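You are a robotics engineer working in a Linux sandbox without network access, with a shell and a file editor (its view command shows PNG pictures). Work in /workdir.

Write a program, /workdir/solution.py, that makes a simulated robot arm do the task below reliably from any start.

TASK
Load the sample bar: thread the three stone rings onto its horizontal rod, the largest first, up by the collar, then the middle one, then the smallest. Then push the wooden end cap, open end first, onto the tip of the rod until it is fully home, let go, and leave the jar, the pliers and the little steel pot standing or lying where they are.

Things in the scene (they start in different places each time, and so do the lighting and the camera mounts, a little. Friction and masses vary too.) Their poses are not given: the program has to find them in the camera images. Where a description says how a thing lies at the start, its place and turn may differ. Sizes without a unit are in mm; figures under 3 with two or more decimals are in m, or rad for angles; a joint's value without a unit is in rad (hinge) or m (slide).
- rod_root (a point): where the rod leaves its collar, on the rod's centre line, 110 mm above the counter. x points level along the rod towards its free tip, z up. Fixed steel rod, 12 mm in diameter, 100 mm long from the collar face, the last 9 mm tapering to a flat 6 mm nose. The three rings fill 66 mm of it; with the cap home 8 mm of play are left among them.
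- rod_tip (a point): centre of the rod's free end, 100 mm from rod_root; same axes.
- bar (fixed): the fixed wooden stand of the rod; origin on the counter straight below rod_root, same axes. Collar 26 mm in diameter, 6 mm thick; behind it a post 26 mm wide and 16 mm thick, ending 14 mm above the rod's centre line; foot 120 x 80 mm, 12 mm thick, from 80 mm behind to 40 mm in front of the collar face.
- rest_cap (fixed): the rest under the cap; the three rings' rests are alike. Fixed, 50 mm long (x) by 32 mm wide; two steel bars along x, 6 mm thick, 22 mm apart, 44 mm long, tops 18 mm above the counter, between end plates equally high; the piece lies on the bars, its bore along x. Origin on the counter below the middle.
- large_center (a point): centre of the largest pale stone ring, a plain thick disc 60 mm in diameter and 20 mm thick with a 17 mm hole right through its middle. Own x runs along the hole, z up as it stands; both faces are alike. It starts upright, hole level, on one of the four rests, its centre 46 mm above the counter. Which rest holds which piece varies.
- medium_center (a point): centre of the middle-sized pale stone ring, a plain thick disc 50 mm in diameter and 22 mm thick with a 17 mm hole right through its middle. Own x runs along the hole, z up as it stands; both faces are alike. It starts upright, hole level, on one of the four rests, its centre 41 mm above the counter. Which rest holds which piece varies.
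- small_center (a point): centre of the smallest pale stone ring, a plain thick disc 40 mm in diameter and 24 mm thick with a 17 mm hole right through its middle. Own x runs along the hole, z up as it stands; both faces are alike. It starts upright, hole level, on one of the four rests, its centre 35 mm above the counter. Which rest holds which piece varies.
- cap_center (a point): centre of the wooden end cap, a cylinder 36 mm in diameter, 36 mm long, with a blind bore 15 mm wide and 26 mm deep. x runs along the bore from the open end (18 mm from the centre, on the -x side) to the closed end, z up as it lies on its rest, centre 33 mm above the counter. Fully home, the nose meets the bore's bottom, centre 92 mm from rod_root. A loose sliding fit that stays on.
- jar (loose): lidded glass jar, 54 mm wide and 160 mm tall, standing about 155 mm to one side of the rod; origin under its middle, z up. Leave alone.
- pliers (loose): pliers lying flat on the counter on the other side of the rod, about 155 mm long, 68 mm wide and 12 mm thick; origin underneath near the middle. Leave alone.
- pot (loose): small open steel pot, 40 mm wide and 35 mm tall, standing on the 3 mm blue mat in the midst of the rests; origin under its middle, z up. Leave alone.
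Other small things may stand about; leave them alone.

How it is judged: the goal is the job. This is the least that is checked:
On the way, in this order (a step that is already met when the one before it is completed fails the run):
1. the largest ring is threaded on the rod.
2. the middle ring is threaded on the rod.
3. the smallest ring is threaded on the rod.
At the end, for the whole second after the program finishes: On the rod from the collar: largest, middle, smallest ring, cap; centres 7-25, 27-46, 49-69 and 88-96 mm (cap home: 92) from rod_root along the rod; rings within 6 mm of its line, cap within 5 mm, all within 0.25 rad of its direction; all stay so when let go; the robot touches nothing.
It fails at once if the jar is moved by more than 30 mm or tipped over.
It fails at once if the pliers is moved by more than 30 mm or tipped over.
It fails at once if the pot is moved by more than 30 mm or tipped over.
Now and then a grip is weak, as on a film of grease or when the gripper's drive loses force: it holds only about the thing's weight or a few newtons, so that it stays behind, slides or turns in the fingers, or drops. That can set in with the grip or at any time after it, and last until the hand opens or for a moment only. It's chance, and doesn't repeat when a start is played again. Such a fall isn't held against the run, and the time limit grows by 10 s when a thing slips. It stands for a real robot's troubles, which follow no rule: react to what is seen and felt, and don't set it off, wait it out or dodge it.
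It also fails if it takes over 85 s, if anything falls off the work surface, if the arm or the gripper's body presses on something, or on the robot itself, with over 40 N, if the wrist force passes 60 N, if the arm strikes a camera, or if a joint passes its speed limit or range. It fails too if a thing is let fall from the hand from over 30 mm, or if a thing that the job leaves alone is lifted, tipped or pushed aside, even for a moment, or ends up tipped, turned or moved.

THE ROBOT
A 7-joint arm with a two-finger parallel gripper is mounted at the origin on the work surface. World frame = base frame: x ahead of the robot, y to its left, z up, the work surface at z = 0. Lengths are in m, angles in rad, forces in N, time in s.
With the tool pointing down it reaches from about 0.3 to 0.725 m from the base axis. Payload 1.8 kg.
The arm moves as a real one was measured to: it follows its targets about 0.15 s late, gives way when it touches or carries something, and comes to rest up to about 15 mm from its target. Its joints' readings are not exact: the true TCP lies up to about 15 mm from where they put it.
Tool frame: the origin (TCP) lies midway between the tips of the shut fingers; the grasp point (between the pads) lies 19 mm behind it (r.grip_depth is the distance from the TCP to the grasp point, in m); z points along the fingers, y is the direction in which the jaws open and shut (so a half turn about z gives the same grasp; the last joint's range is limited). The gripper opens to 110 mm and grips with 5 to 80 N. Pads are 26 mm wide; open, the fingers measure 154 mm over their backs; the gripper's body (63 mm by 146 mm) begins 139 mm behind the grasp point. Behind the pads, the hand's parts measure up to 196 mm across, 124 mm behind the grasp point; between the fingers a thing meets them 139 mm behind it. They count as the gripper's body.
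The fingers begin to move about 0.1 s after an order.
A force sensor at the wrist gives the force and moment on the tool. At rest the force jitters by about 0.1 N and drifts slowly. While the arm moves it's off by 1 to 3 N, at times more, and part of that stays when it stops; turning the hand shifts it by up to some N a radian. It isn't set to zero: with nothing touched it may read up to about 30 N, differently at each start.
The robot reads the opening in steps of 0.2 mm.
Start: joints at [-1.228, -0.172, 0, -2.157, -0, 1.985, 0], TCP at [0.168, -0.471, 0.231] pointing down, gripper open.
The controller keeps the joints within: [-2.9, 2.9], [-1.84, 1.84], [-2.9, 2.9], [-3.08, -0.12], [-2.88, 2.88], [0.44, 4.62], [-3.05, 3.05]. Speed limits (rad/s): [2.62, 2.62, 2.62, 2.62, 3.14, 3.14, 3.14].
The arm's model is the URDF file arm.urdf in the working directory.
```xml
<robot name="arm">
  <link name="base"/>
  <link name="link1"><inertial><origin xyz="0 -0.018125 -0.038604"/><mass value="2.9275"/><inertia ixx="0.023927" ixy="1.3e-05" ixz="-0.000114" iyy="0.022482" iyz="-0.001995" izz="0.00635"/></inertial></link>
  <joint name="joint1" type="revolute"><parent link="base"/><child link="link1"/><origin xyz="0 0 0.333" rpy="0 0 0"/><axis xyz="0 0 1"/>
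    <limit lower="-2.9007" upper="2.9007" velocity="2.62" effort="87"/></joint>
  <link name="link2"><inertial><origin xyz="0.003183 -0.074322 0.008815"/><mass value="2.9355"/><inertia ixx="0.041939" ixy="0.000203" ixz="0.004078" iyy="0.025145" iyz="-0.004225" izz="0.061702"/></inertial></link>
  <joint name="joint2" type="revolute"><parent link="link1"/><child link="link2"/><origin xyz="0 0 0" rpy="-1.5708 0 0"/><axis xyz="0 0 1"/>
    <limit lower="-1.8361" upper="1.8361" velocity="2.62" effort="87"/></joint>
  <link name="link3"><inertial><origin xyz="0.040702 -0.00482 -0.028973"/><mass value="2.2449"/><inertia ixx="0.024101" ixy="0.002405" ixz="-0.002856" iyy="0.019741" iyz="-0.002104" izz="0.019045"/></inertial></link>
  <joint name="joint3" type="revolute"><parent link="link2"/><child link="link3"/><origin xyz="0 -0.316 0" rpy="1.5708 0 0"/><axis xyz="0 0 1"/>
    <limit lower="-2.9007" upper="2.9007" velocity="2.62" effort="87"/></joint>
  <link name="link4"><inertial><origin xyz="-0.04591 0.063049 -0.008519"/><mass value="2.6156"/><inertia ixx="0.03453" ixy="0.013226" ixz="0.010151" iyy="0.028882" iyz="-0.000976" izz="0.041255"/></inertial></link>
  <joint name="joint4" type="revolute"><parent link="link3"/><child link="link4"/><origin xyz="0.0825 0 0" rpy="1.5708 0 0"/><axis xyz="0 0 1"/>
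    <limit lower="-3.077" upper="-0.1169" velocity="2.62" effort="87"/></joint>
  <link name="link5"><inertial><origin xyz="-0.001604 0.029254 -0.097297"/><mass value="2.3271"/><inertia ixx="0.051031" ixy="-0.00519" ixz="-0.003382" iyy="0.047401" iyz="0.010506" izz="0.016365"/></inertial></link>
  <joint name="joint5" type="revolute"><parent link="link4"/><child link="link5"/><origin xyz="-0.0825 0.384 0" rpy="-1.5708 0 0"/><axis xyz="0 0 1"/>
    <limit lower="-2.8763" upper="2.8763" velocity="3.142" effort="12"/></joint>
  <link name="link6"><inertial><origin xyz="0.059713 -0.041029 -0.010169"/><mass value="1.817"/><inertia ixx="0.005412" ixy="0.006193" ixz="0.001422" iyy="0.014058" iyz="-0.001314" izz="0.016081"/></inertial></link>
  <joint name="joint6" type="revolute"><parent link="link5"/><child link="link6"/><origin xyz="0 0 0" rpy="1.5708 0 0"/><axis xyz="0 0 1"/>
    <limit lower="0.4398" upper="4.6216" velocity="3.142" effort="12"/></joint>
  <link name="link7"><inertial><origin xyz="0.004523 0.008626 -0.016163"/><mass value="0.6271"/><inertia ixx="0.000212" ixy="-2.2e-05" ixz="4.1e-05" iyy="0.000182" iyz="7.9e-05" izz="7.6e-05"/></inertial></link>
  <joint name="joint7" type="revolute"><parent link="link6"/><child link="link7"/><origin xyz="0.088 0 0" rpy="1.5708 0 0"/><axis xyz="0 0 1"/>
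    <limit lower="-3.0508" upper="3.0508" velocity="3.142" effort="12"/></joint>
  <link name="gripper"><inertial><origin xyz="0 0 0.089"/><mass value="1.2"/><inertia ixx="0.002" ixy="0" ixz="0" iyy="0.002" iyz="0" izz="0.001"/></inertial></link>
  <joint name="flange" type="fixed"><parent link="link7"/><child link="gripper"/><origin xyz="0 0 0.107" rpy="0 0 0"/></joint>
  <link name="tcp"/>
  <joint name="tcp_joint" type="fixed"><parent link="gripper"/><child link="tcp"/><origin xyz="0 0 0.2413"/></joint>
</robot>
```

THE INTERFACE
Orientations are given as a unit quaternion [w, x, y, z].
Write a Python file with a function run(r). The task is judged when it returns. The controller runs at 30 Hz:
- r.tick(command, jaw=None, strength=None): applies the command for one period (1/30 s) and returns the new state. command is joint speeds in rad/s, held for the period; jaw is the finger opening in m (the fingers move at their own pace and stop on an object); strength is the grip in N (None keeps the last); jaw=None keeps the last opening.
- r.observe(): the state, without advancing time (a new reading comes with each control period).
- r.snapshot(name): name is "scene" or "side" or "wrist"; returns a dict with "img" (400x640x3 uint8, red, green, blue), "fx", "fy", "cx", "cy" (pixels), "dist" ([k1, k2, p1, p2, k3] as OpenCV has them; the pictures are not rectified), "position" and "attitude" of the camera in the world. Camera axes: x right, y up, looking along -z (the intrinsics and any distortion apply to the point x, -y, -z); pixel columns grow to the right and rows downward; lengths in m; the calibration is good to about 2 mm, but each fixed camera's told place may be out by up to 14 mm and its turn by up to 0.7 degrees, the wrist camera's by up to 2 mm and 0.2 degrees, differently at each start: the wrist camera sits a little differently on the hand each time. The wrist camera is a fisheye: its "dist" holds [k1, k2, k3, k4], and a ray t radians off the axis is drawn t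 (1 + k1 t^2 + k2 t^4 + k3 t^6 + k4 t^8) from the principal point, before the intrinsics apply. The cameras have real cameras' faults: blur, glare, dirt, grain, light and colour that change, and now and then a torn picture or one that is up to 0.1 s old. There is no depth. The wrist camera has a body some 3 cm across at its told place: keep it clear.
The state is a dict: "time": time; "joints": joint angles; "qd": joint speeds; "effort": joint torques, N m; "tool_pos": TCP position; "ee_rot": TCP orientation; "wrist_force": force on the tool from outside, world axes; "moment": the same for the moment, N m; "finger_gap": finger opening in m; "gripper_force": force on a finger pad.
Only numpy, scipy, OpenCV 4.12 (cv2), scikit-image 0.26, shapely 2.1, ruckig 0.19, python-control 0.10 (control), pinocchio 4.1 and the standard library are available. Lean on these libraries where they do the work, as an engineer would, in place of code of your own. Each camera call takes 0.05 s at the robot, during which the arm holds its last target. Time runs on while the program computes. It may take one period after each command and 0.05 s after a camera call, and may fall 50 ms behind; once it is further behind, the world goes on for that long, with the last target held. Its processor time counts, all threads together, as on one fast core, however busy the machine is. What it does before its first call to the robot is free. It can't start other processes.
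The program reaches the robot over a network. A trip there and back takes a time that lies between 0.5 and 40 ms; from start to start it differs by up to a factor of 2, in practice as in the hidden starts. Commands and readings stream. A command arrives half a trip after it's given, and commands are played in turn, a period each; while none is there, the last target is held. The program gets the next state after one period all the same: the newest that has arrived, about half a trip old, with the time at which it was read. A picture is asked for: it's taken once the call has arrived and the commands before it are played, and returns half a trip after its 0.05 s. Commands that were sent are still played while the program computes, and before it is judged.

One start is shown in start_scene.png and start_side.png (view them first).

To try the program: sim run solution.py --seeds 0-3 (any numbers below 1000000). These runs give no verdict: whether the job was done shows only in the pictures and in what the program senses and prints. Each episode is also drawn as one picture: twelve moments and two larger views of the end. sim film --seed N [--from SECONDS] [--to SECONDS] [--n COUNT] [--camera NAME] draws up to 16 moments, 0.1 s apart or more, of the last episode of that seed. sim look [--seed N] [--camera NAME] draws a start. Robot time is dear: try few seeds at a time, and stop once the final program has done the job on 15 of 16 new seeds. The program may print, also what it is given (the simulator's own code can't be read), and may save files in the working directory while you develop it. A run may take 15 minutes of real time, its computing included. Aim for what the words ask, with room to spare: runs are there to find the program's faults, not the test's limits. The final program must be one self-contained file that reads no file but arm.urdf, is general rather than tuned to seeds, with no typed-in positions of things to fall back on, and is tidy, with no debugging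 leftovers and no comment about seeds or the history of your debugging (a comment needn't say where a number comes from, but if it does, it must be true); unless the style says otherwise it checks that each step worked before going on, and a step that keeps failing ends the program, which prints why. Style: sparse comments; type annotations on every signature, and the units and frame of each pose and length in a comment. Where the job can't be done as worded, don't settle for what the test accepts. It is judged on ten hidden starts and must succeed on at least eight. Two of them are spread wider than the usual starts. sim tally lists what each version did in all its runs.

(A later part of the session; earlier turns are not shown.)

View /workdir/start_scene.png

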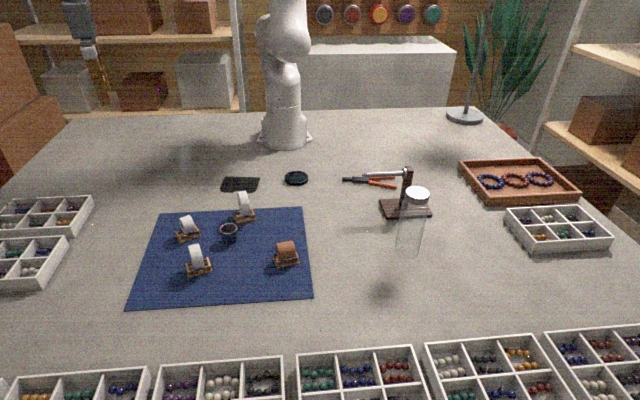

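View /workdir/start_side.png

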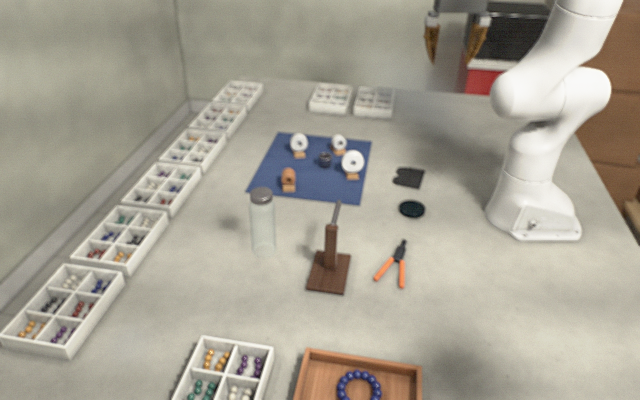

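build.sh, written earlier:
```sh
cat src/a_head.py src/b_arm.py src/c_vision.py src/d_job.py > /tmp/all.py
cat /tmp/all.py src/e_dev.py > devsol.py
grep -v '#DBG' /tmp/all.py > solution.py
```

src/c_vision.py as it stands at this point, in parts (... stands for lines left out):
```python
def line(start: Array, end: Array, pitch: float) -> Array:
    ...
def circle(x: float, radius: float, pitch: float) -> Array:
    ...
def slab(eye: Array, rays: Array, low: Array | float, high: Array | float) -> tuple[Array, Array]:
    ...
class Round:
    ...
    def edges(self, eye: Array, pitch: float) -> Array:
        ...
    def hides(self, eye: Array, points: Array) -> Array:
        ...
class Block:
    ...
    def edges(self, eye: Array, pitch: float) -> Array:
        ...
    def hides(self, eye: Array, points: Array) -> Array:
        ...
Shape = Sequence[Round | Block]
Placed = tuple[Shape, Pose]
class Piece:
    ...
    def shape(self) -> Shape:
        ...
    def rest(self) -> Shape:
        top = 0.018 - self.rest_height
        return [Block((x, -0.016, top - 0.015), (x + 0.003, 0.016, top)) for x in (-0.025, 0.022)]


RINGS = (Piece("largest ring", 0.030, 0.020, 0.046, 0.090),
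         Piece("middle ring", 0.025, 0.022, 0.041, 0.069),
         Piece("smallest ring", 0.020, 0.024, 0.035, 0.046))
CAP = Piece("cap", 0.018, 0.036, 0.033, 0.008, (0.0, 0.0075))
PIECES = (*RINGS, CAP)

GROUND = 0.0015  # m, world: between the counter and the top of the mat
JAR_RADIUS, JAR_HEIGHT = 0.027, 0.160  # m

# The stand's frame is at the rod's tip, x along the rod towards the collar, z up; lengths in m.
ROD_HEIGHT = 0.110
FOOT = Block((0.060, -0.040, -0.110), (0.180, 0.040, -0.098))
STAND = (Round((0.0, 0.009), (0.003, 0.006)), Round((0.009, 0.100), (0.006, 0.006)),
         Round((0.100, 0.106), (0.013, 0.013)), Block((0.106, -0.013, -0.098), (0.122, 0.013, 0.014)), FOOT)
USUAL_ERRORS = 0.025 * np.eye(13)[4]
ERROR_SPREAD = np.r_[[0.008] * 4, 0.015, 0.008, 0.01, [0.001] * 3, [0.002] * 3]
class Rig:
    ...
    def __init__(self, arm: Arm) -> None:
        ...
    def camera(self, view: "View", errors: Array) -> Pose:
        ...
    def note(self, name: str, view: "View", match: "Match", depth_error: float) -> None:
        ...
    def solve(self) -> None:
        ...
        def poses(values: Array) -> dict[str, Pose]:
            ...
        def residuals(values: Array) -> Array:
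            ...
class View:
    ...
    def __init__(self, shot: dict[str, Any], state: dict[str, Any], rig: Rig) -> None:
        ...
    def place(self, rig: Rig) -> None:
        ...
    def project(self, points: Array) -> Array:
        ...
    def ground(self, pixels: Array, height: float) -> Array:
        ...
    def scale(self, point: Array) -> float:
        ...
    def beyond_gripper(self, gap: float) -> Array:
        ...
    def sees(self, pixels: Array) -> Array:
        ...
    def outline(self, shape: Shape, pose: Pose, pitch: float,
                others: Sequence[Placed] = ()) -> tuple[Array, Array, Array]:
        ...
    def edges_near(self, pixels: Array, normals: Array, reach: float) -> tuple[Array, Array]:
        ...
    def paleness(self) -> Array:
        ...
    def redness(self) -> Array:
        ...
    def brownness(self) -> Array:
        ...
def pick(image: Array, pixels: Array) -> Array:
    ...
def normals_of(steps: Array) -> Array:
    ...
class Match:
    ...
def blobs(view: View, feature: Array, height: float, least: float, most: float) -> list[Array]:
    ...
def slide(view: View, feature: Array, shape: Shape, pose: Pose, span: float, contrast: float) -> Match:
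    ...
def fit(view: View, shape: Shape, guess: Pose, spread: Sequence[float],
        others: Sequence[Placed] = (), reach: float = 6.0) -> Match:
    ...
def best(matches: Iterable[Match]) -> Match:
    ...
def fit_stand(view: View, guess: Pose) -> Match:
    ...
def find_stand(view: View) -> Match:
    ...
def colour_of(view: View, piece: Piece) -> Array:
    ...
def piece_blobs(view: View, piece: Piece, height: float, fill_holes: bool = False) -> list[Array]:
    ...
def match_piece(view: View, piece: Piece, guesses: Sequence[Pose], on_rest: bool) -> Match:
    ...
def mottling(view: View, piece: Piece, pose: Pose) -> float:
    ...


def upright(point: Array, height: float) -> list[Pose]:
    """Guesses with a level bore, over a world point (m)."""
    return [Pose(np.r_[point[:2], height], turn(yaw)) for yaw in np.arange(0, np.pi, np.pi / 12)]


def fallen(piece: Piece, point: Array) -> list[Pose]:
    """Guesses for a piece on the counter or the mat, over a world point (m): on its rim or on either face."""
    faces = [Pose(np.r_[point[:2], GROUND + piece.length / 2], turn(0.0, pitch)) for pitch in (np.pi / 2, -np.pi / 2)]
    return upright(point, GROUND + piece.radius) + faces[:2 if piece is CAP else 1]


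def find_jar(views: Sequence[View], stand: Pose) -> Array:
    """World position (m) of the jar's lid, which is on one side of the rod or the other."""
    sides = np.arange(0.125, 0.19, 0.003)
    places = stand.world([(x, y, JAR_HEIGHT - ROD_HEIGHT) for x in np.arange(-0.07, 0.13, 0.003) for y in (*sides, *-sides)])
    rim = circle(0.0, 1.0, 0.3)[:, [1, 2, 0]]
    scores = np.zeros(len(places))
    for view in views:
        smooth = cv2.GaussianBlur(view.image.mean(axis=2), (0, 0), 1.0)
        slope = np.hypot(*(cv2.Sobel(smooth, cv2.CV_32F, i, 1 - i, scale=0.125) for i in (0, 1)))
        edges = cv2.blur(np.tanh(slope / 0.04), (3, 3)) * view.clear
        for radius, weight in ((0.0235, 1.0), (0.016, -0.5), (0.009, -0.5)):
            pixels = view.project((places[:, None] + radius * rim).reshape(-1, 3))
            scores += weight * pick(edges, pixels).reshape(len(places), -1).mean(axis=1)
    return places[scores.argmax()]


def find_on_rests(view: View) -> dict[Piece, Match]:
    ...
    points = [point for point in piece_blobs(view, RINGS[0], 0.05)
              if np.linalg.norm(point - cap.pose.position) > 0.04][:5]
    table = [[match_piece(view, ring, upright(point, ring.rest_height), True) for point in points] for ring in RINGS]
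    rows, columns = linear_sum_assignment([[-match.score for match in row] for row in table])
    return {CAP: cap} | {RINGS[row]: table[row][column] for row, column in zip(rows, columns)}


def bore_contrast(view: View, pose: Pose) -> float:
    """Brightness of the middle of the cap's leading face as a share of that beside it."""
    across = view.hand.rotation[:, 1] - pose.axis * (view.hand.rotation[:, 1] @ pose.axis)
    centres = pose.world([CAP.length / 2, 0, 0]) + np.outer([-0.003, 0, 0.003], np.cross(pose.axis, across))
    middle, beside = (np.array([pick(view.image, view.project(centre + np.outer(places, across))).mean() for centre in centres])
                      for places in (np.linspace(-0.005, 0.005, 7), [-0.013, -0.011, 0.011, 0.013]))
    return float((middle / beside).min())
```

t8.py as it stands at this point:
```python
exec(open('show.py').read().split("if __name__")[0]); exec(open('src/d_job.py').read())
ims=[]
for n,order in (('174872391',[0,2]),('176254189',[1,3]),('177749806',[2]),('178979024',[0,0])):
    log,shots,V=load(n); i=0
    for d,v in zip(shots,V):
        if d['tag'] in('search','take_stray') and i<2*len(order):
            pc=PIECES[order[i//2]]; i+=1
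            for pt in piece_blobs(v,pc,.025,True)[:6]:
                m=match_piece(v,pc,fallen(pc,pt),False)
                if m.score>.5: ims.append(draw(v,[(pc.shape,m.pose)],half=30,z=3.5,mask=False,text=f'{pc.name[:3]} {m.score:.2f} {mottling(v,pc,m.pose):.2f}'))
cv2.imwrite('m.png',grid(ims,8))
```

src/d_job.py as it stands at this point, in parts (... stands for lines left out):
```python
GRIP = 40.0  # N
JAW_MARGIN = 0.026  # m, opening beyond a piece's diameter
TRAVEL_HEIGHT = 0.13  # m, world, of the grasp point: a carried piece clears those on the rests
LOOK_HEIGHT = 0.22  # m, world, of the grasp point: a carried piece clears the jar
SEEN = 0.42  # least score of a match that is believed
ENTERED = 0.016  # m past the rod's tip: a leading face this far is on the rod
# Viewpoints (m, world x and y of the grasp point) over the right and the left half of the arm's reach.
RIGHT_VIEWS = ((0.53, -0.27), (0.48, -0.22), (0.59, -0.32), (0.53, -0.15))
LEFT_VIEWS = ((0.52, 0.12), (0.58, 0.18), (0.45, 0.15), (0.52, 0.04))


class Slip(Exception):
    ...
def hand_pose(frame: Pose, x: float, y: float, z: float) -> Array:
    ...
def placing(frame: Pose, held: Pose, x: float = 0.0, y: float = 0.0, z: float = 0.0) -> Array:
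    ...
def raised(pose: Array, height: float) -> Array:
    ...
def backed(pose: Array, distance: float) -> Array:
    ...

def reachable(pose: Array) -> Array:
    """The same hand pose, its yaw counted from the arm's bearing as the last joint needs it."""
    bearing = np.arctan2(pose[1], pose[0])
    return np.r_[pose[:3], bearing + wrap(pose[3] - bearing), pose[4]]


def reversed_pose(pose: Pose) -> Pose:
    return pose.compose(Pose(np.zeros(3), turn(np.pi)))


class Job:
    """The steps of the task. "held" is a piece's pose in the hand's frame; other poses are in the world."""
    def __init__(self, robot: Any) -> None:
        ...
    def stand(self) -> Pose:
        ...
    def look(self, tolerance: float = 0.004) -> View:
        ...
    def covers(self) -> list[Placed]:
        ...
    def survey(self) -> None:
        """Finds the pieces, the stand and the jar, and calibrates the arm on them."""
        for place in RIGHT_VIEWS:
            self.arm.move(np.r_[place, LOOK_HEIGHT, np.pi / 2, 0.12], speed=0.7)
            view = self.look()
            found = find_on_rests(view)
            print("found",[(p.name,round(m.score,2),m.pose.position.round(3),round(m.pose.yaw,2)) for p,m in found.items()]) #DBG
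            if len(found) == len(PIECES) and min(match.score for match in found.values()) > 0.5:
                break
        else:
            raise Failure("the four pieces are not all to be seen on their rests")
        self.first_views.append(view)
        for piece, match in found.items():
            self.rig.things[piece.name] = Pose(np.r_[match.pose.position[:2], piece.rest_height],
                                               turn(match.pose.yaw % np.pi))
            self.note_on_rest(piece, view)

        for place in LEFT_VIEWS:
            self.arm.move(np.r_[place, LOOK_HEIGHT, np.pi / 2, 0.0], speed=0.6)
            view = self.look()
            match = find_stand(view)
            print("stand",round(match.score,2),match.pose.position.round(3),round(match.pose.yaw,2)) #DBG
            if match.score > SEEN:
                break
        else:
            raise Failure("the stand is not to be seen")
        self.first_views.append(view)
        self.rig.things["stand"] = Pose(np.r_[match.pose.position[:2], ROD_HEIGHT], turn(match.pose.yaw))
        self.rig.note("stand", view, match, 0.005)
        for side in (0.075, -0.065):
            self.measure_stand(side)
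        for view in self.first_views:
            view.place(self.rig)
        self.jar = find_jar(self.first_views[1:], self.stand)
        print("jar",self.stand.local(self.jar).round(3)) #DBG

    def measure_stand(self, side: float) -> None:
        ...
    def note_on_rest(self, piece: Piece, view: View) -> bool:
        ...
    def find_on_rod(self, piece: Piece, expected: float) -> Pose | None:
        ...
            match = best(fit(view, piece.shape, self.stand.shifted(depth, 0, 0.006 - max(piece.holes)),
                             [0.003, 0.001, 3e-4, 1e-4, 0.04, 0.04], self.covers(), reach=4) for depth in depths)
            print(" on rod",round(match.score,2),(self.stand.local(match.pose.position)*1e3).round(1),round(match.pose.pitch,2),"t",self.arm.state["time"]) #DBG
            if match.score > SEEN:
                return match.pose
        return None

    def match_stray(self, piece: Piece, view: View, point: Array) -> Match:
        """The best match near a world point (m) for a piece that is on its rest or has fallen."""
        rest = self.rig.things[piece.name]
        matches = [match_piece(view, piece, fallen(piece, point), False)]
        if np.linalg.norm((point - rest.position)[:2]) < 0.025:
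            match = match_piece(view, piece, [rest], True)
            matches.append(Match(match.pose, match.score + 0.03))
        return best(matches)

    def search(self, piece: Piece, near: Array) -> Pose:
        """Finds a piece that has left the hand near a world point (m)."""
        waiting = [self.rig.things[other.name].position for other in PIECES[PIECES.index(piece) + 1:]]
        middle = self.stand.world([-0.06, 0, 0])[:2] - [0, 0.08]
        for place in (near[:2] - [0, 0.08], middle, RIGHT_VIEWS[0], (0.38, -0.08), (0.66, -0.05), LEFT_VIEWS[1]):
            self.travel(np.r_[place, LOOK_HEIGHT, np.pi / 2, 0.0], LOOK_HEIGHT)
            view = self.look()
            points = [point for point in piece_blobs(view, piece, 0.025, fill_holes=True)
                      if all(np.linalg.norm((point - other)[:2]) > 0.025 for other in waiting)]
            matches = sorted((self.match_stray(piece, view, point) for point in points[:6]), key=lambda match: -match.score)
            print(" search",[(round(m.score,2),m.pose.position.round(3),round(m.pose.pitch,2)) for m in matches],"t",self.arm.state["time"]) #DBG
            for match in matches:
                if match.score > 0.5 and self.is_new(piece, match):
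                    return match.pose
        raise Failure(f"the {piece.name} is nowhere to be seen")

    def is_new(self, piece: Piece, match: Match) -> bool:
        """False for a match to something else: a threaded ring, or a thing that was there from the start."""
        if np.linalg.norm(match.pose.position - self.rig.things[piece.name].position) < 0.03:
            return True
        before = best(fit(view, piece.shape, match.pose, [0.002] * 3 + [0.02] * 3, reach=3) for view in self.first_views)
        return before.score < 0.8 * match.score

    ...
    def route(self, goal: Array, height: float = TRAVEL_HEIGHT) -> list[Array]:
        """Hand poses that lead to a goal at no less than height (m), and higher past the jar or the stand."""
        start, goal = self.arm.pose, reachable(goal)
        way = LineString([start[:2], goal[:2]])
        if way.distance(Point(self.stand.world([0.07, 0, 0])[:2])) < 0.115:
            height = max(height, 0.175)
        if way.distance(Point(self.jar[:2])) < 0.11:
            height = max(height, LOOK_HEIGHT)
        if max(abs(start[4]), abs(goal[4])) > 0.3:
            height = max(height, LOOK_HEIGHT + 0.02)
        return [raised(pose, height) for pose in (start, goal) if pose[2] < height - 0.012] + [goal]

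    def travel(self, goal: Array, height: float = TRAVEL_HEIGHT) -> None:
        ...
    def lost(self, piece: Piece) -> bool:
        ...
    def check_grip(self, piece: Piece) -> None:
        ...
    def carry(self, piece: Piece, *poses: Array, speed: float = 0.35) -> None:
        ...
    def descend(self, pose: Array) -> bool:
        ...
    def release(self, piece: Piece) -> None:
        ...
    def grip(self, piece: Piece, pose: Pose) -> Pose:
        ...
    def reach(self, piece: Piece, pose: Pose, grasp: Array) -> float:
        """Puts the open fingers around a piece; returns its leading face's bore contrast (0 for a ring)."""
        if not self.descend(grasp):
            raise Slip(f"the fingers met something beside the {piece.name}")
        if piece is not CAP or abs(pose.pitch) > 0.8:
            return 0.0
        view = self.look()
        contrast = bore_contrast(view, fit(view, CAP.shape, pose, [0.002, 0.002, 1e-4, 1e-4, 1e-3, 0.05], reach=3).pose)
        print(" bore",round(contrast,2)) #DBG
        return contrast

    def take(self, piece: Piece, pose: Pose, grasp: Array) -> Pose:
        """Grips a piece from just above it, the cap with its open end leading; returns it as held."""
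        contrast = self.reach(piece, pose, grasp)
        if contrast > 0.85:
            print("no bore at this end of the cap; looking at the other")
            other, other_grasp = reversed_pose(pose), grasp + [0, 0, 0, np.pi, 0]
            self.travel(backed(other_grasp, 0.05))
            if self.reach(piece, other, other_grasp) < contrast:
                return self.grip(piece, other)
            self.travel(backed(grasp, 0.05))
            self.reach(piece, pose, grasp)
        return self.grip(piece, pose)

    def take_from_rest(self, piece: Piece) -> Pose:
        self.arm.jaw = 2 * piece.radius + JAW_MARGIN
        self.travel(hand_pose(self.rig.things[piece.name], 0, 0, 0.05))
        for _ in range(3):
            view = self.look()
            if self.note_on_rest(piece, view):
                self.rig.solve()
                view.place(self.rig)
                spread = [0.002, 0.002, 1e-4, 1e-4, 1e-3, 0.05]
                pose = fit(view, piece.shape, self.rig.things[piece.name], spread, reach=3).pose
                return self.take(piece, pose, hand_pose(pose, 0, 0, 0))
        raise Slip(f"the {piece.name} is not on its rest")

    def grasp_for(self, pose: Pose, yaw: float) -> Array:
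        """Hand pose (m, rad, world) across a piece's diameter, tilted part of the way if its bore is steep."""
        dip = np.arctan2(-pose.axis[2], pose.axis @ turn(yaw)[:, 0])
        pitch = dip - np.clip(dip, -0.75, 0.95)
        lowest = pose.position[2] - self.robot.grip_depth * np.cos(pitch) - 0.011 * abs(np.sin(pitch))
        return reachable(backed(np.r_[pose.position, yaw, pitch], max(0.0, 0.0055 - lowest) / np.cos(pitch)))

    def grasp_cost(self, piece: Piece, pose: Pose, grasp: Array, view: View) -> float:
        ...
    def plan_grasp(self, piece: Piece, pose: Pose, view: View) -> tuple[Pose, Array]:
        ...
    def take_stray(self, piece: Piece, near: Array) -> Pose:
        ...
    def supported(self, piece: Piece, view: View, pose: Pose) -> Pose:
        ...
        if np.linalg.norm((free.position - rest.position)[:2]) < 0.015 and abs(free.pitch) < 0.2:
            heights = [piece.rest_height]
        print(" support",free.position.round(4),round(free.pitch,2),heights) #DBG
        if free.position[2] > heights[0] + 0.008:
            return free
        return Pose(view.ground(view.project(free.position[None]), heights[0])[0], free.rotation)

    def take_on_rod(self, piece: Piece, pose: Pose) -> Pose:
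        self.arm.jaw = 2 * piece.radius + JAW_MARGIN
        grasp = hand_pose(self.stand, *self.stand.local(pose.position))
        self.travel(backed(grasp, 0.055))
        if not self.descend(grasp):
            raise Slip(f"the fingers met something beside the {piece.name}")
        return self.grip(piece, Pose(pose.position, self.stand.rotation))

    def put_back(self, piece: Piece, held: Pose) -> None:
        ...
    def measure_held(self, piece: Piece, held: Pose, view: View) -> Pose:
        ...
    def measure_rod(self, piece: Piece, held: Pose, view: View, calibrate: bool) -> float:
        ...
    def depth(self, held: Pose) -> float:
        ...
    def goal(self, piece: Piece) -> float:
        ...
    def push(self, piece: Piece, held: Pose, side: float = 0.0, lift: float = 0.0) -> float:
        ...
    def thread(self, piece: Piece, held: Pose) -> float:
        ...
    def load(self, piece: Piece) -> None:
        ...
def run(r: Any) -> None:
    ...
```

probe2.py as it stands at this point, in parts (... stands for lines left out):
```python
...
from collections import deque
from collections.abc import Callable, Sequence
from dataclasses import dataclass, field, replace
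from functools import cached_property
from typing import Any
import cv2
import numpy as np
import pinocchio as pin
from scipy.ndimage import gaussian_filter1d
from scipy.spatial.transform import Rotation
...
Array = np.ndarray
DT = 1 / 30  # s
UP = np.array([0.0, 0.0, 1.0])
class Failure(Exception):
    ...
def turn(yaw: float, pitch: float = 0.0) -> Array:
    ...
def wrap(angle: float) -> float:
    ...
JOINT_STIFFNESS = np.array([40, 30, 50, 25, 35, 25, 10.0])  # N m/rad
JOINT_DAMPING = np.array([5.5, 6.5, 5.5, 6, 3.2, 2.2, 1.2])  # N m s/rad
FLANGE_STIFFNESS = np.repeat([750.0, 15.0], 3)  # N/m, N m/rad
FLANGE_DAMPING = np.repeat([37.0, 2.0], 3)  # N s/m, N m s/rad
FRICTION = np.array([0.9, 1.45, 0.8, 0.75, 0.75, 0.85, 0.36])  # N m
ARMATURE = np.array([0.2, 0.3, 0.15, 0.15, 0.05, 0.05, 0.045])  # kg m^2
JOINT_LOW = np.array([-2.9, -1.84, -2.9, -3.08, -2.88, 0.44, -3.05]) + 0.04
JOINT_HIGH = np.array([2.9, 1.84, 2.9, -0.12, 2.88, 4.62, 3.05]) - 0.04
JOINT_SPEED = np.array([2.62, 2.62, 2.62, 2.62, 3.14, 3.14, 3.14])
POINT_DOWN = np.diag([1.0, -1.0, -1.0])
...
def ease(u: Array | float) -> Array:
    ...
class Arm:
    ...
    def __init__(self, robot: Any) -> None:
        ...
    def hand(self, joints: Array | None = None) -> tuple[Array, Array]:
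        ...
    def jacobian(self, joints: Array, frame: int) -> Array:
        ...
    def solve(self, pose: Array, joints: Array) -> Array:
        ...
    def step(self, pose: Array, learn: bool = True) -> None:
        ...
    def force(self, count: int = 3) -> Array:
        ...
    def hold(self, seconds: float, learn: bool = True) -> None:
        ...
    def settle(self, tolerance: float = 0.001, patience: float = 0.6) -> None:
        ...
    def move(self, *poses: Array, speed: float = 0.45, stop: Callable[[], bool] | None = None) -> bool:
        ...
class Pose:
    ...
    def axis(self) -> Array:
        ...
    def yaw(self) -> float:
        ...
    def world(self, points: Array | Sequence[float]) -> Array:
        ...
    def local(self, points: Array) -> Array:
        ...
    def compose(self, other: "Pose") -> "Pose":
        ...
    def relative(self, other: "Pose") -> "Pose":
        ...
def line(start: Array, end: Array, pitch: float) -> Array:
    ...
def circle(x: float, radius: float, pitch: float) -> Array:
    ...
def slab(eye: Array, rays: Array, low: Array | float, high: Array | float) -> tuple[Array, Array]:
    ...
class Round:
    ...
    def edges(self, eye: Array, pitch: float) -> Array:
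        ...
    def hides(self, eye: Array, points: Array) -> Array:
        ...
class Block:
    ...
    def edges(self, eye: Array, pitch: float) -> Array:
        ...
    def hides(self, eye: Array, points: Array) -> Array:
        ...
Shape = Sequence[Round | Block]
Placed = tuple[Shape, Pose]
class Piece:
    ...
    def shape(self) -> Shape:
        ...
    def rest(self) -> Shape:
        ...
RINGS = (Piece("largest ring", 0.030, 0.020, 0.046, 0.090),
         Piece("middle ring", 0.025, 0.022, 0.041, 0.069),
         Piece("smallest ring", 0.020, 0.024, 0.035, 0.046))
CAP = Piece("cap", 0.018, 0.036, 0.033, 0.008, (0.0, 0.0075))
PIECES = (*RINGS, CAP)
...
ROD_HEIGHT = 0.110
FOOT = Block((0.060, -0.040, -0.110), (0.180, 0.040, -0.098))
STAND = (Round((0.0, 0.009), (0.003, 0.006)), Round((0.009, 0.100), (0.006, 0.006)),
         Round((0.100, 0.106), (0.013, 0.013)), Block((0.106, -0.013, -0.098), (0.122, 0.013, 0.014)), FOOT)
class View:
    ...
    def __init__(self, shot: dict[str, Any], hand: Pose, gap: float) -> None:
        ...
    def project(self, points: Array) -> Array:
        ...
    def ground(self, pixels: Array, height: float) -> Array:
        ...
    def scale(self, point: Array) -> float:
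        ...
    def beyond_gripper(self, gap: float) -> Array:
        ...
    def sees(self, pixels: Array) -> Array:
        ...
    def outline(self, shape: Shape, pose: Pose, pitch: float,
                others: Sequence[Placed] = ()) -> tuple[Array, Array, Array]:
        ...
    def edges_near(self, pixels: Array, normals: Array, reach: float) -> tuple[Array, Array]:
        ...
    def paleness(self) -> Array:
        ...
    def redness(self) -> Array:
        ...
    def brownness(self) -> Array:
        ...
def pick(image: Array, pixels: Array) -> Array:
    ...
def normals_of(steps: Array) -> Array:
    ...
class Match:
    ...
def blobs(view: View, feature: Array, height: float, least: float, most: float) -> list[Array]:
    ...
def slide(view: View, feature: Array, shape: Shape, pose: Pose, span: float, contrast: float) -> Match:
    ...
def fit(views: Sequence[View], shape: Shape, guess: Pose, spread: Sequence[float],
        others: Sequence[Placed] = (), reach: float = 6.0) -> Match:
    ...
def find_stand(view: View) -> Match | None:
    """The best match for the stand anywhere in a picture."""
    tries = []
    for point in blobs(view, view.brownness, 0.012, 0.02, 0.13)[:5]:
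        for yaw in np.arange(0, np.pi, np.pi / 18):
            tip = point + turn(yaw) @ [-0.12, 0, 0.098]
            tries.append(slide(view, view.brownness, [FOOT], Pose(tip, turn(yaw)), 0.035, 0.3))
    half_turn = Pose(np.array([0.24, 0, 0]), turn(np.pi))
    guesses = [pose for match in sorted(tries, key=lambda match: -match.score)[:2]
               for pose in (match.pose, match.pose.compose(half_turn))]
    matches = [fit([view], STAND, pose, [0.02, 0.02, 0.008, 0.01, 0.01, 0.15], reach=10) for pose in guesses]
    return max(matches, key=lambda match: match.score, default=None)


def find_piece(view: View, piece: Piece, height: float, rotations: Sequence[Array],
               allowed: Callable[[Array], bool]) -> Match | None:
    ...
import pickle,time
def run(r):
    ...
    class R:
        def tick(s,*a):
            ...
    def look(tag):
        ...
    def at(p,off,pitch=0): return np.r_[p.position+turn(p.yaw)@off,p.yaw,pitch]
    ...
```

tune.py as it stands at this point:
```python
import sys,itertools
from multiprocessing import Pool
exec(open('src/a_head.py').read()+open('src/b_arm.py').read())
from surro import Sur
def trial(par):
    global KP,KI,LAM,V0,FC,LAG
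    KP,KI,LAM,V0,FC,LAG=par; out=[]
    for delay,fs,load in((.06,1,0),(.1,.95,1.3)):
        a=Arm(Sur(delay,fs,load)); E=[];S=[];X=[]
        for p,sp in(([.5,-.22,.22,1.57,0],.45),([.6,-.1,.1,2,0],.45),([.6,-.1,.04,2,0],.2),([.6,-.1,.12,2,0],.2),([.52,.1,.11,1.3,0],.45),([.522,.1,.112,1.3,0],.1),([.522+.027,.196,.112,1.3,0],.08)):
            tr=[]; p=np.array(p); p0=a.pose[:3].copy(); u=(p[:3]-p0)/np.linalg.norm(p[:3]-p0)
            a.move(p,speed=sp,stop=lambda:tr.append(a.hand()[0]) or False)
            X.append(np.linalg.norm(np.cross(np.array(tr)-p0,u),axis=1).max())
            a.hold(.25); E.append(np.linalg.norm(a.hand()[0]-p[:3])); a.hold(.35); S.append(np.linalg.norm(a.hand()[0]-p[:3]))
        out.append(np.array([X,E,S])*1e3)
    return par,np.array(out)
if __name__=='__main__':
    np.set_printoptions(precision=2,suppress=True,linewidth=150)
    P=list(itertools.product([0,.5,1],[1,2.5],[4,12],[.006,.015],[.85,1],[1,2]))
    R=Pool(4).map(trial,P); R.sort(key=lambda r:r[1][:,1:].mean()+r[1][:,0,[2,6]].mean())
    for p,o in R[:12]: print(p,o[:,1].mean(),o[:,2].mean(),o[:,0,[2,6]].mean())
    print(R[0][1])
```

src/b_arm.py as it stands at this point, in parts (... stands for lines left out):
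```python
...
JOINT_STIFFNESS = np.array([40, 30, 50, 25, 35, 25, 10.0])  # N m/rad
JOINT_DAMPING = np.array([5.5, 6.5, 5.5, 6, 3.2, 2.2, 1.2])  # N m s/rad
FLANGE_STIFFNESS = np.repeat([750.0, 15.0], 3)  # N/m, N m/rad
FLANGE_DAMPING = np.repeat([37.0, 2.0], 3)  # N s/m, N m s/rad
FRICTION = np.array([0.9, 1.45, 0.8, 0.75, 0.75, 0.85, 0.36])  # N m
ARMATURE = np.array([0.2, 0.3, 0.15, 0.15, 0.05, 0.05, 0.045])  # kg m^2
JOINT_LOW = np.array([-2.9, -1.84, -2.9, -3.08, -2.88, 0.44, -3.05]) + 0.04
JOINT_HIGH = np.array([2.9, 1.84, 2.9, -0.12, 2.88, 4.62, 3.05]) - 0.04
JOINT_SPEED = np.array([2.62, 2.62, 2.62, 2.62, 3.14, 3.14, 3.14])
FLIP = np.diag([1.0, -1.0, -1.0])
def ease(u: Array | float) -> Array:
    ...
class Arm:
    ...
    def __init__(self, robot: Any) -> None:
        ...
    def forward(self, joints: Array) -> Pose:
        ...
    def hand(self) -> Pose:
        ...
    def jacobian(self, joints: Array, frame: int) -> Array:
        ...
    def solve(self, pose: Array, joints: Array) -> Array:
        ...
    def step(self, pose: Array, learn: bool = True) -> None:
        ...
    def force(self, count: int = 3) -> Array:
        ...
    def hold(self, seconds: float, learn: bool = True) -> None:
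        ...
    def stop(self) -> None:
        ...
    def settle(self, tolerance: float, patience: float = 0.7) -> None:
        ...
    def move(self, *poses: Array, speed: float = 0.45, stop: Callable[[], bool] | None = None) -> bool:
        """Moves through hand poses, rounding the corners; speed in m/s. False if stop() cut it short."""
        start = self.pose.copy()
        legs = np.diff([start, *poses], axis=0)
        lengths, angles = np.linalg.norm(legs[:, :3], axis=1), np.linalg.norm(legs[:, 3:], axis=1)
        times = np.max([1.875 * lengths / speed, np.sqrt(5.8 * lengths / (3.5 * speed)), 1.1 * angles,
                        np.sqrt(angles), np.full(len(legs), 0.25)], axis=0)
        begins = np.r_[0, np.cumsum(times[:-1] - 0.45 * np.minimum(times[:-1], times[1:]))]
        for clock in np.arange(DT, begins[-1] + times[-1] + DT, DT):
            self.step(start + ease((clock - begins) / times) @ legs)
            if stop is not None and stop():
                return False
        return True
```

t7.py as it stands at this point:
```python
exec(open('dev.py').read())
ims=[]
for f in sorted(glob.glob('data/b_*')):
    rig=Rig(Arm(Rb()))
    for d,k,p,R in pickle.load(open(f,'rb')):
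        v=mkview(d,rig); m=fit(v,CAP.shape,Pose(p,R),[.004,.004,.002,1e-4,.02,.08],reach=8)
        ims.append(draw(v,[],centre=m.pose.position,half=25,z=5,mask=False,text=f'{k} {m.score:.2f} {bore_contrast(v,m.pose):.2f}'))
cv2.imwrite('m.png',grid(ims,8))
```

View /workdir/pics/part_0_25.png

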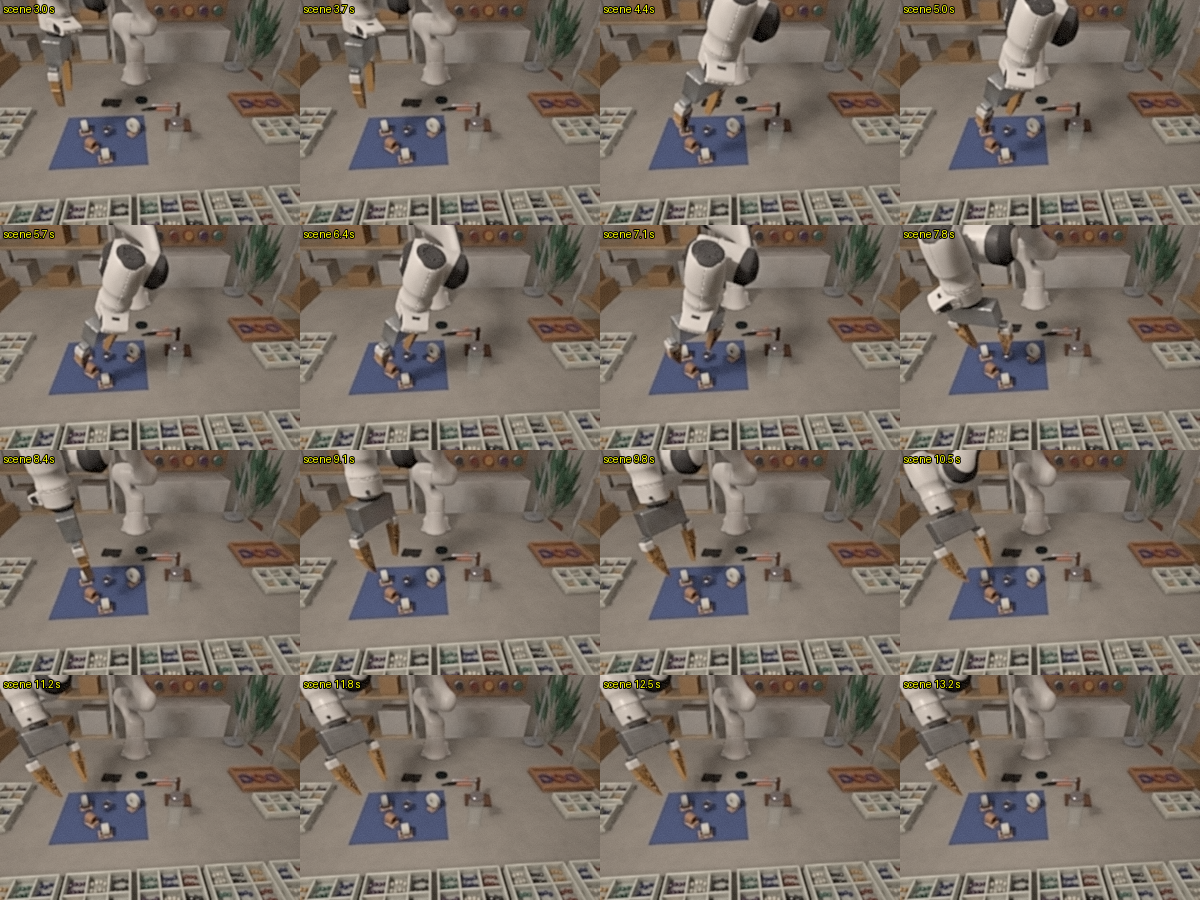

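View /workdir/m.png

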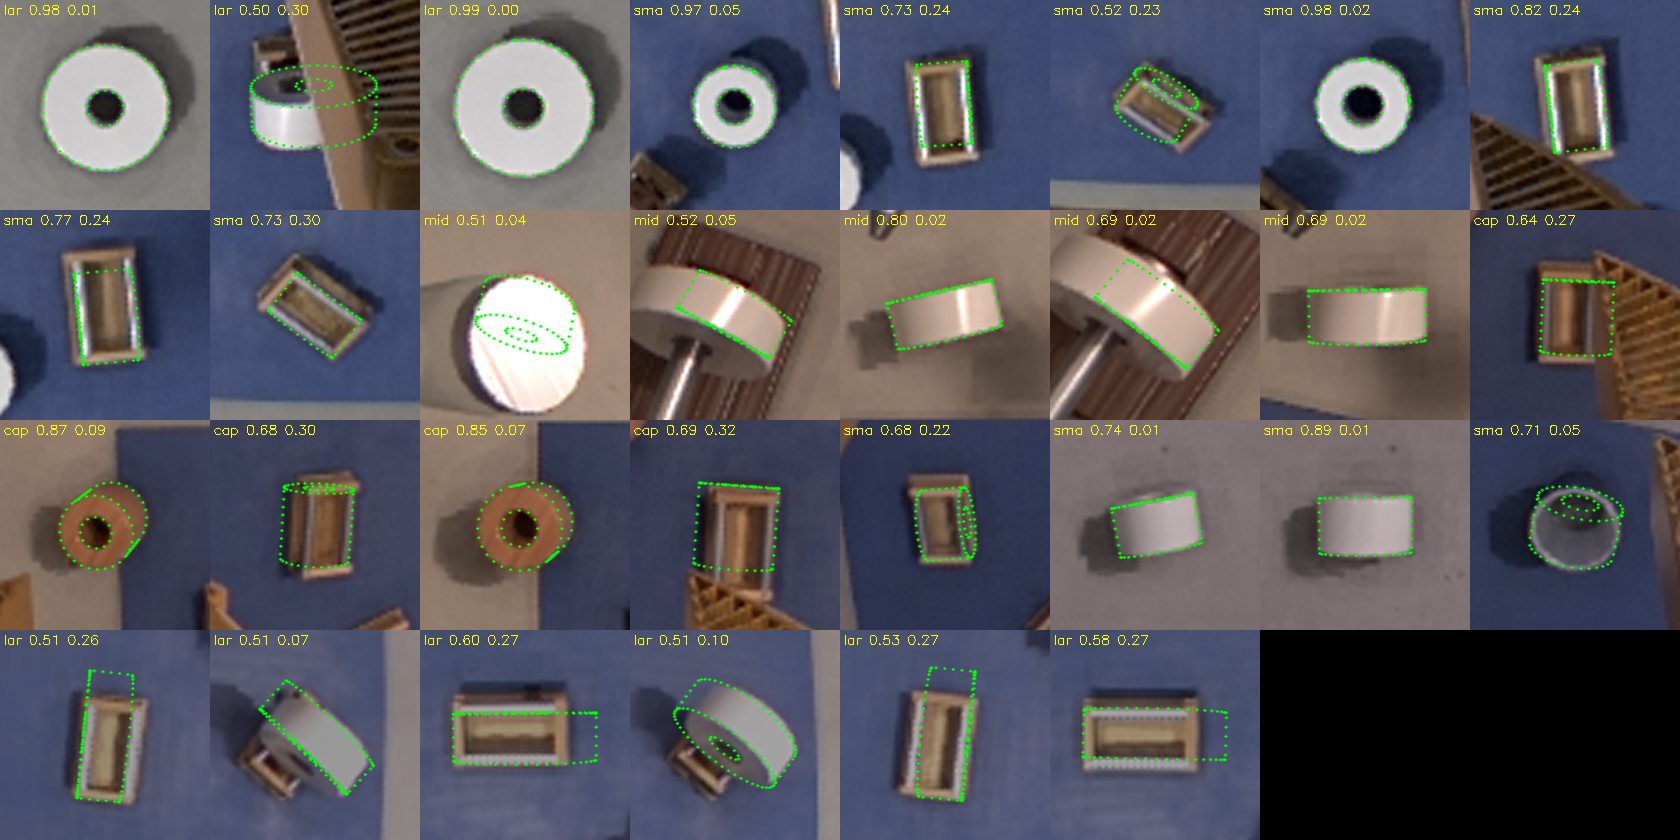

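```bash
cd /workdir; python3 - <<'E'
def sub(s,a,b):
    assert a in s,a
    return s.replace(a,b)
def cut(s,a,b,new):
    i=s.index(a); j=s.index(b,i); return s[:i]+new+s[j:]
v=open('src/c_vision.py').read()
v=v[:v.index('def bore_contrast')]+'''def bore_evidence(view: View, pose: Pose) -> float:
    """How much the middle of the cap's leading face differs in brightness from the rest of it."""
    middle, around = (np.log(pick(view.image, view.project(pose.world(points))).mean(axis=1) + 0.05)
                      for points in (circle(CAP.length / 2, radius, 0.001)[:, :3] for radius in (0.0045, 0.012)))
    return float(np.abs(middle - np.median(around)).mean() - np.median(np.abs(around - np.median(around))))


'''
v=sub(v,"[1e2] * 3","[1e3] * 3")
v=sub(v,'''    @property
    def rest(''','''    def height(self, pitch: float) -> float:
        """Height (m) of its centre over a flat support when its bore dips by pitch (rad)."""
        return self.radius * np.cos(pitch) + self.length / 2 * abs(np.sin(pitch))

    @property
    def rest(''')
v=sub(v,"top = 0.018 - self","top = REST_TOP - self")
v=sub(v,"JAR_RADIUS, JAR","REST_TOP = 0.018  # m, world\nJAR_RADIUS, JAR")
v=cut(v,"def fallen(","def find_jar",'''def on_end(piece: Piece, point: Array, support: float) -> list[Pose]:
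    """Guesses with a vertical bore, over a world point (m) on a support of this height (m)."""
    pitches = (np.pi / 2, -np.pi / 2) if piece is CAP else (np.pi / 2,)
    return [Pose(np.r_[point[:2], support + piece.length / 2], turn(0.0, pitch)) for pitch in pitches]


''')
open('src/c_vision.py','w').write(v)

d=open('src/d_job.py').read()
d=sub(d,"JAW_MARGIN = 0.026","JAW_MARGIN = 0.022")
d=sub(d,"ENTERED =","STRAY_SEEN = 0.56  # the same for a piece that may be anywhere\nBORE_SEEN = 0.08  # least bore evidence at the cap's open end\nENTERED =")
d=sub(d,'''def reversed_pose''','''def overreach(pose: Array) -> float:
    """How far (m) a hand pose puts the wrist outside the band in which the arm moves well."""
    radius = np.hypot(*backed(pose, 0.33)[:2])
    return max(0.0, radius - 0.73, 0.33 - radius)


def oblique(pose: Pose) -> Array:
    """Hand pose (m, rad, world) from which the camera sees a level piece's leading face."""
    start = reachable(hand_pose(pose, 0, 0, 0))
    bearing = np.arctan2(start[1], start[0])
    yaws = np.linspace(start[3], bearing + np.copysign(np.pi / 2, start[3] - bearing), 12)
    return min((backed(np.r_[pose.position, yaw, 0.4], 0.19) for yaw in yaws), key=overreach)


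def reversed_pose''')
d=cut(d,"        for place in RIGHT_VIEWS:","        self.first_views.append(view)\n        for piece",'''        tries = []
        for place in RIGHT_VIEWS:
            self.arm.move(np.r_[place, LOOK_HEIGHT, np.pi / 2, 0.12], speed=0.7)
            view = self.look()
            found = find_on_rests(view)
            print("found",[(p.name,round(m.score,2),m.pose.position.round(3),round(m.pose.yaw,2)) for p,m in found.items()]) #DBG
            worst = min(found[piece].score if piece in found else 0.0 for piece in PIECES)
            tries.append((worst, view, found))
            if worst > 0.62:
                break
        worst, view, found = max(tries, key=lambda entry: entry[0])
        if worst < 0.5:
            raise Failure("the four pieces are not all to be seen on their rests")
''')
d=cut(d,"    def match_stray","    def search",'''    def rest_at(self, point: Array) -> Pose | None:
        """The starting pose of the piece whose rest is at a world point (m), if there is one."""
        poses = (self.rig.things[piece.name] for piece in PIECES)
        return next((pose for pose in poses if np.linalg.norm((point - pose.position)[:2]) < 0.028), None)

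    def match_stray(self, piece: Piece, view: View, point: Array) -> Match:
        """The best match near a world point (m) for a piece that is on a rest or has fallen."""
        groups = [(upright(point, GROUND + piece.radius) + on_end(piece, point, GROUND), False)]
        rest = self.rest_at(point)
        if rest is not None:
            groups += [([Pose(np.r_[rest.position[:2], piece.rest_height], rest.rotation)], True),
                       (on_end(piece, point, REST_TOP), False)]
        matches = (match_piece(view, piece, guesses, on_rest) for guesses, on_rest in groups)
        return best(Match(match.pose, match.score - 2 * max(0.0, mottling(view, piece, match.pose) - 0.12))
                    for match in matches)

''')
d=sub(d,"> 0.025 for other in waiting)]","> 0.03 for other in waiting)]")
d=sub(d,"match.score > 0.5 and self.is_new(piece, match)","match.score > STRAY_SEEN and self.is_new(piece, match, view)")
d=sub(d,"for point in points[:6])","for point in points[:8])")
d=cut(d,"    def is_new","    # Moving",'''    def is_new(self, piece: Piece, match: Match, view: View) -> bool:
        """False for a match to something else: a threaded ring, or a thing that was there from the start."""
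        centre = match.pose.position
        if any(ring.shape[0].hides(pose.local(view.camera.position), pose.local(centre[None]))[0]
               for ring, pose in self.threaded.items()):
            return False
        if self.rest_at(centre) is not None:
            return True
        before = best(match_piece(old, piece, [match.pose], False) for old in self.first_views)
        return before.score < 0.8 * match.score

    def open_end_leading(self, pose: Pose) -> Pose:
        """The pose of the cap lying on its side, turned end for end if its bore is at the other end."""
        ends = []
        for end in (pose, reversed_pose(pose)):
            self.travel(oblique(end))
            view = self.look()
            evidence = bore_evidence(view, fit(view, CAP.shape, end, [0.004, 0.004, 0.002, 1e-4, 0.02, 0.08]).pose)
            print(" bore",round(evidence,2)) #DBG
            ends.append((evidence, end))
            if evidence > BORE_SEEN:
                break
        return max(ends, key=lambda entry: entry[0])[1]

''')
d=sub(d,"max(abs(start[4]), abs(goal[4])) > 0.3","max(abs(start[4]), abs(goal[4])) > 0.45")
d=cut(d,"    def grip(","    def take_from_rest",'''    def take(self, piece: Piece, pose: Pose, grasp: Array) -> Pose:
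        """Lowers the hand and shuts it on a piece, afresh if the pads feel slack; returns the piece as held."""
        if not self.descend(grasp):
            raise Slip(f"the fingers met something beside the {piece.name}")
        for tries_left in (2, 1, 0):
            self.arm.jaw, self.arm.strength = 0.0, GRIP
            self.arm.hold(0.4, learn=False)
            print(" grip",round(self.arm.state["finger_gap"],4),round(self.arm.state["gripper_force"],1)) #DBG
            if not -0.009 < self.arm.state["finger_gap"] - 2 * piece.radius < 0.003:
                raise Slip(f"the fingers did not shut on the {piece.name}")
            if self.arm.state["gripper_force"] > GRIP / 2 or not tries_left:
                break
            self.release(piece)
        held = self.arm.hand().relative(pose)
        return Pose(held.position * [1, 0, 1], turn(0.0, np.arctan2(-held.axis[2], held.axis[0])))

''')
d=sub(d,'''        self.travel(hand_pose(self.rig.things[piece.name], 0, 0, 0.05))
''','''        start = self.rig.things[piece.name]
        if piece is CAP:
            start = self.open_end_leading(start)
        self.travel(hand_pose(start, 0, 0, 0.05))
''')
d=sub(d,'''                pose = fit(view, piece.shape, self.rig.things[piece.name], spread, reach=3).pose
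                return self.take(piece, pose, hand_pose(pose, 0, 0, 0))
''','''                pose = fit(view, piece.shape, self.rig.things[piece.name], spread, reach=3).pose
                if pose.axis @ start.axis < 0:
                    pose = reversed_pose(pose)
                near_jar = np.linalg.norm((pose.position - self.jar)[:2]) < 0.14
                lowest = JAR_HEIGHT - BODY_HEIGHT + 0.005 if near_jar else 0.0
                return self.take(piece, pose, raised(hand_pose(pose, 0, 0, 0), lowest))
''')
d=sub(d,"SEEN = 0.42","BODY_HEIGHT = 0.124  # m, of the hand's wide parts over the grasp point\nSEEN = 0.42")
d=cut(d,"    def grasp_for","    def take_on_rod",'''    def grasp_for(self, piece: Piece, pose: Pose, yaw: float) -> Array:
        """Hand pose (m, rad, world) across a piece's diameter, tilted part of the way if its bore is steep."""
        dip = np.arctan2(-pose.axis[2], pose.axis @ turn(yaw)[:, 0])
        pitch = dip - np.clip(dip, -0.75, 0.95)
        tips_below = self.robot.grip_depth * np.cos(pitch) + 0.011 * abs(np.sin(pitch))
        back = max(0.0, tips_below + 0.004 - piece.height(pose.pitch)) / max(np.cos(pitch), 0.5)
        return reachable(backed(np.r_[pose.position, yaw, pitch], back))

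    def collisions(self, piece: Piece, grasp: Array) -> int:
        """How many of the jar and the stand the open hand would touch at a hand pose."""
        half = piece.radius + JAW_MARGIN / 2
        fingers = [(x, side * (half + 0.25 * (z + 0.02)), z)
                   for x in (-0.013, 0.013) for side in (-1, 1) for z in np.arange(-0.02, 0.12, 0.015)]
        body = [(x, y, z) for x in (-0.032, 0, 0.032) for y in np.linspace(-0.09, 0.09, 9) for z in (BODY_HEIGHT, 0.16)]
        camera = (0.095, -0.018, 0.19)
        points = Pose(grasp[:3], turn(*grasp[3:])).world([*fingers, *body, camera])
        at_jar = np.linalg.norm((points - self.jar)[:, :2], axis=1) < JAR_RADIUS + 0.015
        x, y, z = self.stand.local(points).T
        girth = 0.038 if self.threaded else 0.022
        at_stand = (x > -0.01) & (x < 0.13) & (np.abs(y) < girth) & (z < girth) & ((z > -girth) | (x > 0.095))
        return int((at_jar & (points[:, 2] < JAR_HEIGHT + 0.01)).any()) + int(at_stand.any())

    def grasp_cost(self, piece: Piece, pose: Pose, grasp: Array, view: View) -> float:
        """Grows with a grasp's misfit, its awkwardness and the clutter under the fingertips."""
        misfit = abs(pose.axis @ turn(grasp[3])[:, 1])
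        if misfit > 0.2 or abs(grasp[4]) > 0.95:
            return np.inf
        half = piece.radius + JAW_MARGIN / 2
        tips = [(x, side * y, 0) for x in np.linspace(-0.014, 0.014, 9) + np.linspace(0, 0.035 * np.sin(grasp[4]), 9)
                for y in np.linspace(half - 0.004, half + 0.012, 6) for side in (-1, 1)]
        colours = pick(view.image, view.project(Pose(np.r_[pose.position[:2], 0.012], turn(grasp[3])).world(tips)))
        tints = colours / (colours.sum(axis=1)[:, None] + 0.1)
        clutter = sum(weight * np.abs(values - np.median(values, axis=0)).mean()
                      for weight, values in ((48, tints), (2, colours)))
        swing = abs(grasp[3] - np.arctan2(grasp[1], grasp[0]))
        return (5 * self.collisions(piece, grasp) + 20 * overreach(grasp) + 5 * max(0.0, swing - 2.5)
                + clutter + 2 * misfit + 0.15 * abs(grasp[3] - self.stand.yaw))

    def supported(self, piece: Piece, view: View, pose: Pose) -> Pose:
        """Refits a stray piece at the height that its support gives it, unless it seems to lie higher."""
        free = fit(view, piece.shape, pose, [0.01, 0.01, 0.01, 1e-4, 0.2, 0.2]).pose
        height = GROUND + piece.height(free.pitch)
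        if self.rest_at(free.position) is not None and abs(free.pitch) < 0.2:
            height = min(height, piece.rest_height, key=lambda option: abs(option - free.position[2]))
        print(" support",free.position.round(4),round(free.pitch,2),height) #DBG
        if free.position[2] > height + 0.008:
            return free
        return Pose(view.ground(view.project(free.position[None]), height)[0], free.rotation)

    def take_stray(self, piece: Piece, near: Array) -> Pose:
        """Finds and grips a piece that left the hand near a world point (m); returns it as held."""
        pose = self.search(piece, near)
        self.travel(np.r_[pose.position[:2] - [0, 0.04], 0.195, np.pi / 2, 0.0])
        view = self.look()
        match = self.match_stray(piece, view, pose.position)
        print(" stray",round(match.score,2),match.pose.position.round(4),round(match.pose.yaw,2),round(match.pose.pitch,2)) #DBG
        if match.score < STRAY_SEEN:
            raise Slip(f"the {piece.name} is not where it was seen")
        pose = self.supported(piece, view, match.pose)
        low, high = sorted((pose, reversed_pose(pose)), key=lambda end: end.axis[2])
        if abs(pose.pitch) > 0.8:
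            ends = [high if piece is CAP and bore_evidence(view, high) > BORE_SEEN else low]
        else:
            ends = [self.open_end_leading(low if low.yaw > 0 else high)] if piece is CAP else [low, high]
        options = [(end, self.grasp_for(piece, end, end.yaw + angle))
                   for end in ends for angle in np.arange(0, 6.2, np.pi / 12)]
        pose, grasp = min(options, key=lambda option: self.grasp_cost(piece, *option, view))
        print(" grasp",pose.position.round(4),grasp.round(3),round(self.grasp_cost(piece,pose,grasp,view),2),"t",self.arm.state["time"]) #DBG
        if self.collisions(piece, grasp):
            raise Failure(f"the {piece.name} lies too near the jar or the stand to be taken")
        self.travel(raised(grasp, pose.position[2] + 0.07))
        return self.take(piece, pose, grasp)

''')
d=sub(d,'''        if not self.descend(grasp):
            raise Slip(f"the fingers met something beside the {piece.name}")
        return self.grip(piece, Pose(pose.position, self.stand.rotation))''','''        return self.take(piece, Pose(pose.position, self.stand.rotation), grasp)''')
open('src/d_job.py','w').write(d)
a=open('src/b_arm.py').read(); a=sub(a,"1.1 * angles","0.95 * angles"); open('src/b_arm.py','w').write(a)
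E
sed -i 's/bore_contrast/bore_evidence/; s/        ims.append.*/        print(k,round(bore_evidence(v,m.pose),2),end=" | ")/; $d' t7.py; python3 t7.py; sh build.sh
```

```text
0 0.17 | 0 0.18 | 1 -0.02 | 1 0.01 | 0 0.29 | 0 0.43 | 1 -0.01 | 1 0.01 | 0 0.35 | 0 0.43 | 1 0.0 | 1 -0.0 | 0 0.17 | 0 0.11 | 1 0.02 | 1 0.03 | 0 0.65 | 0 0.82 | 1 -0.01 | 1 -0.02 | 0 0.17 | 0 0.21 | 1 0.01 | 1 0.01 |
```

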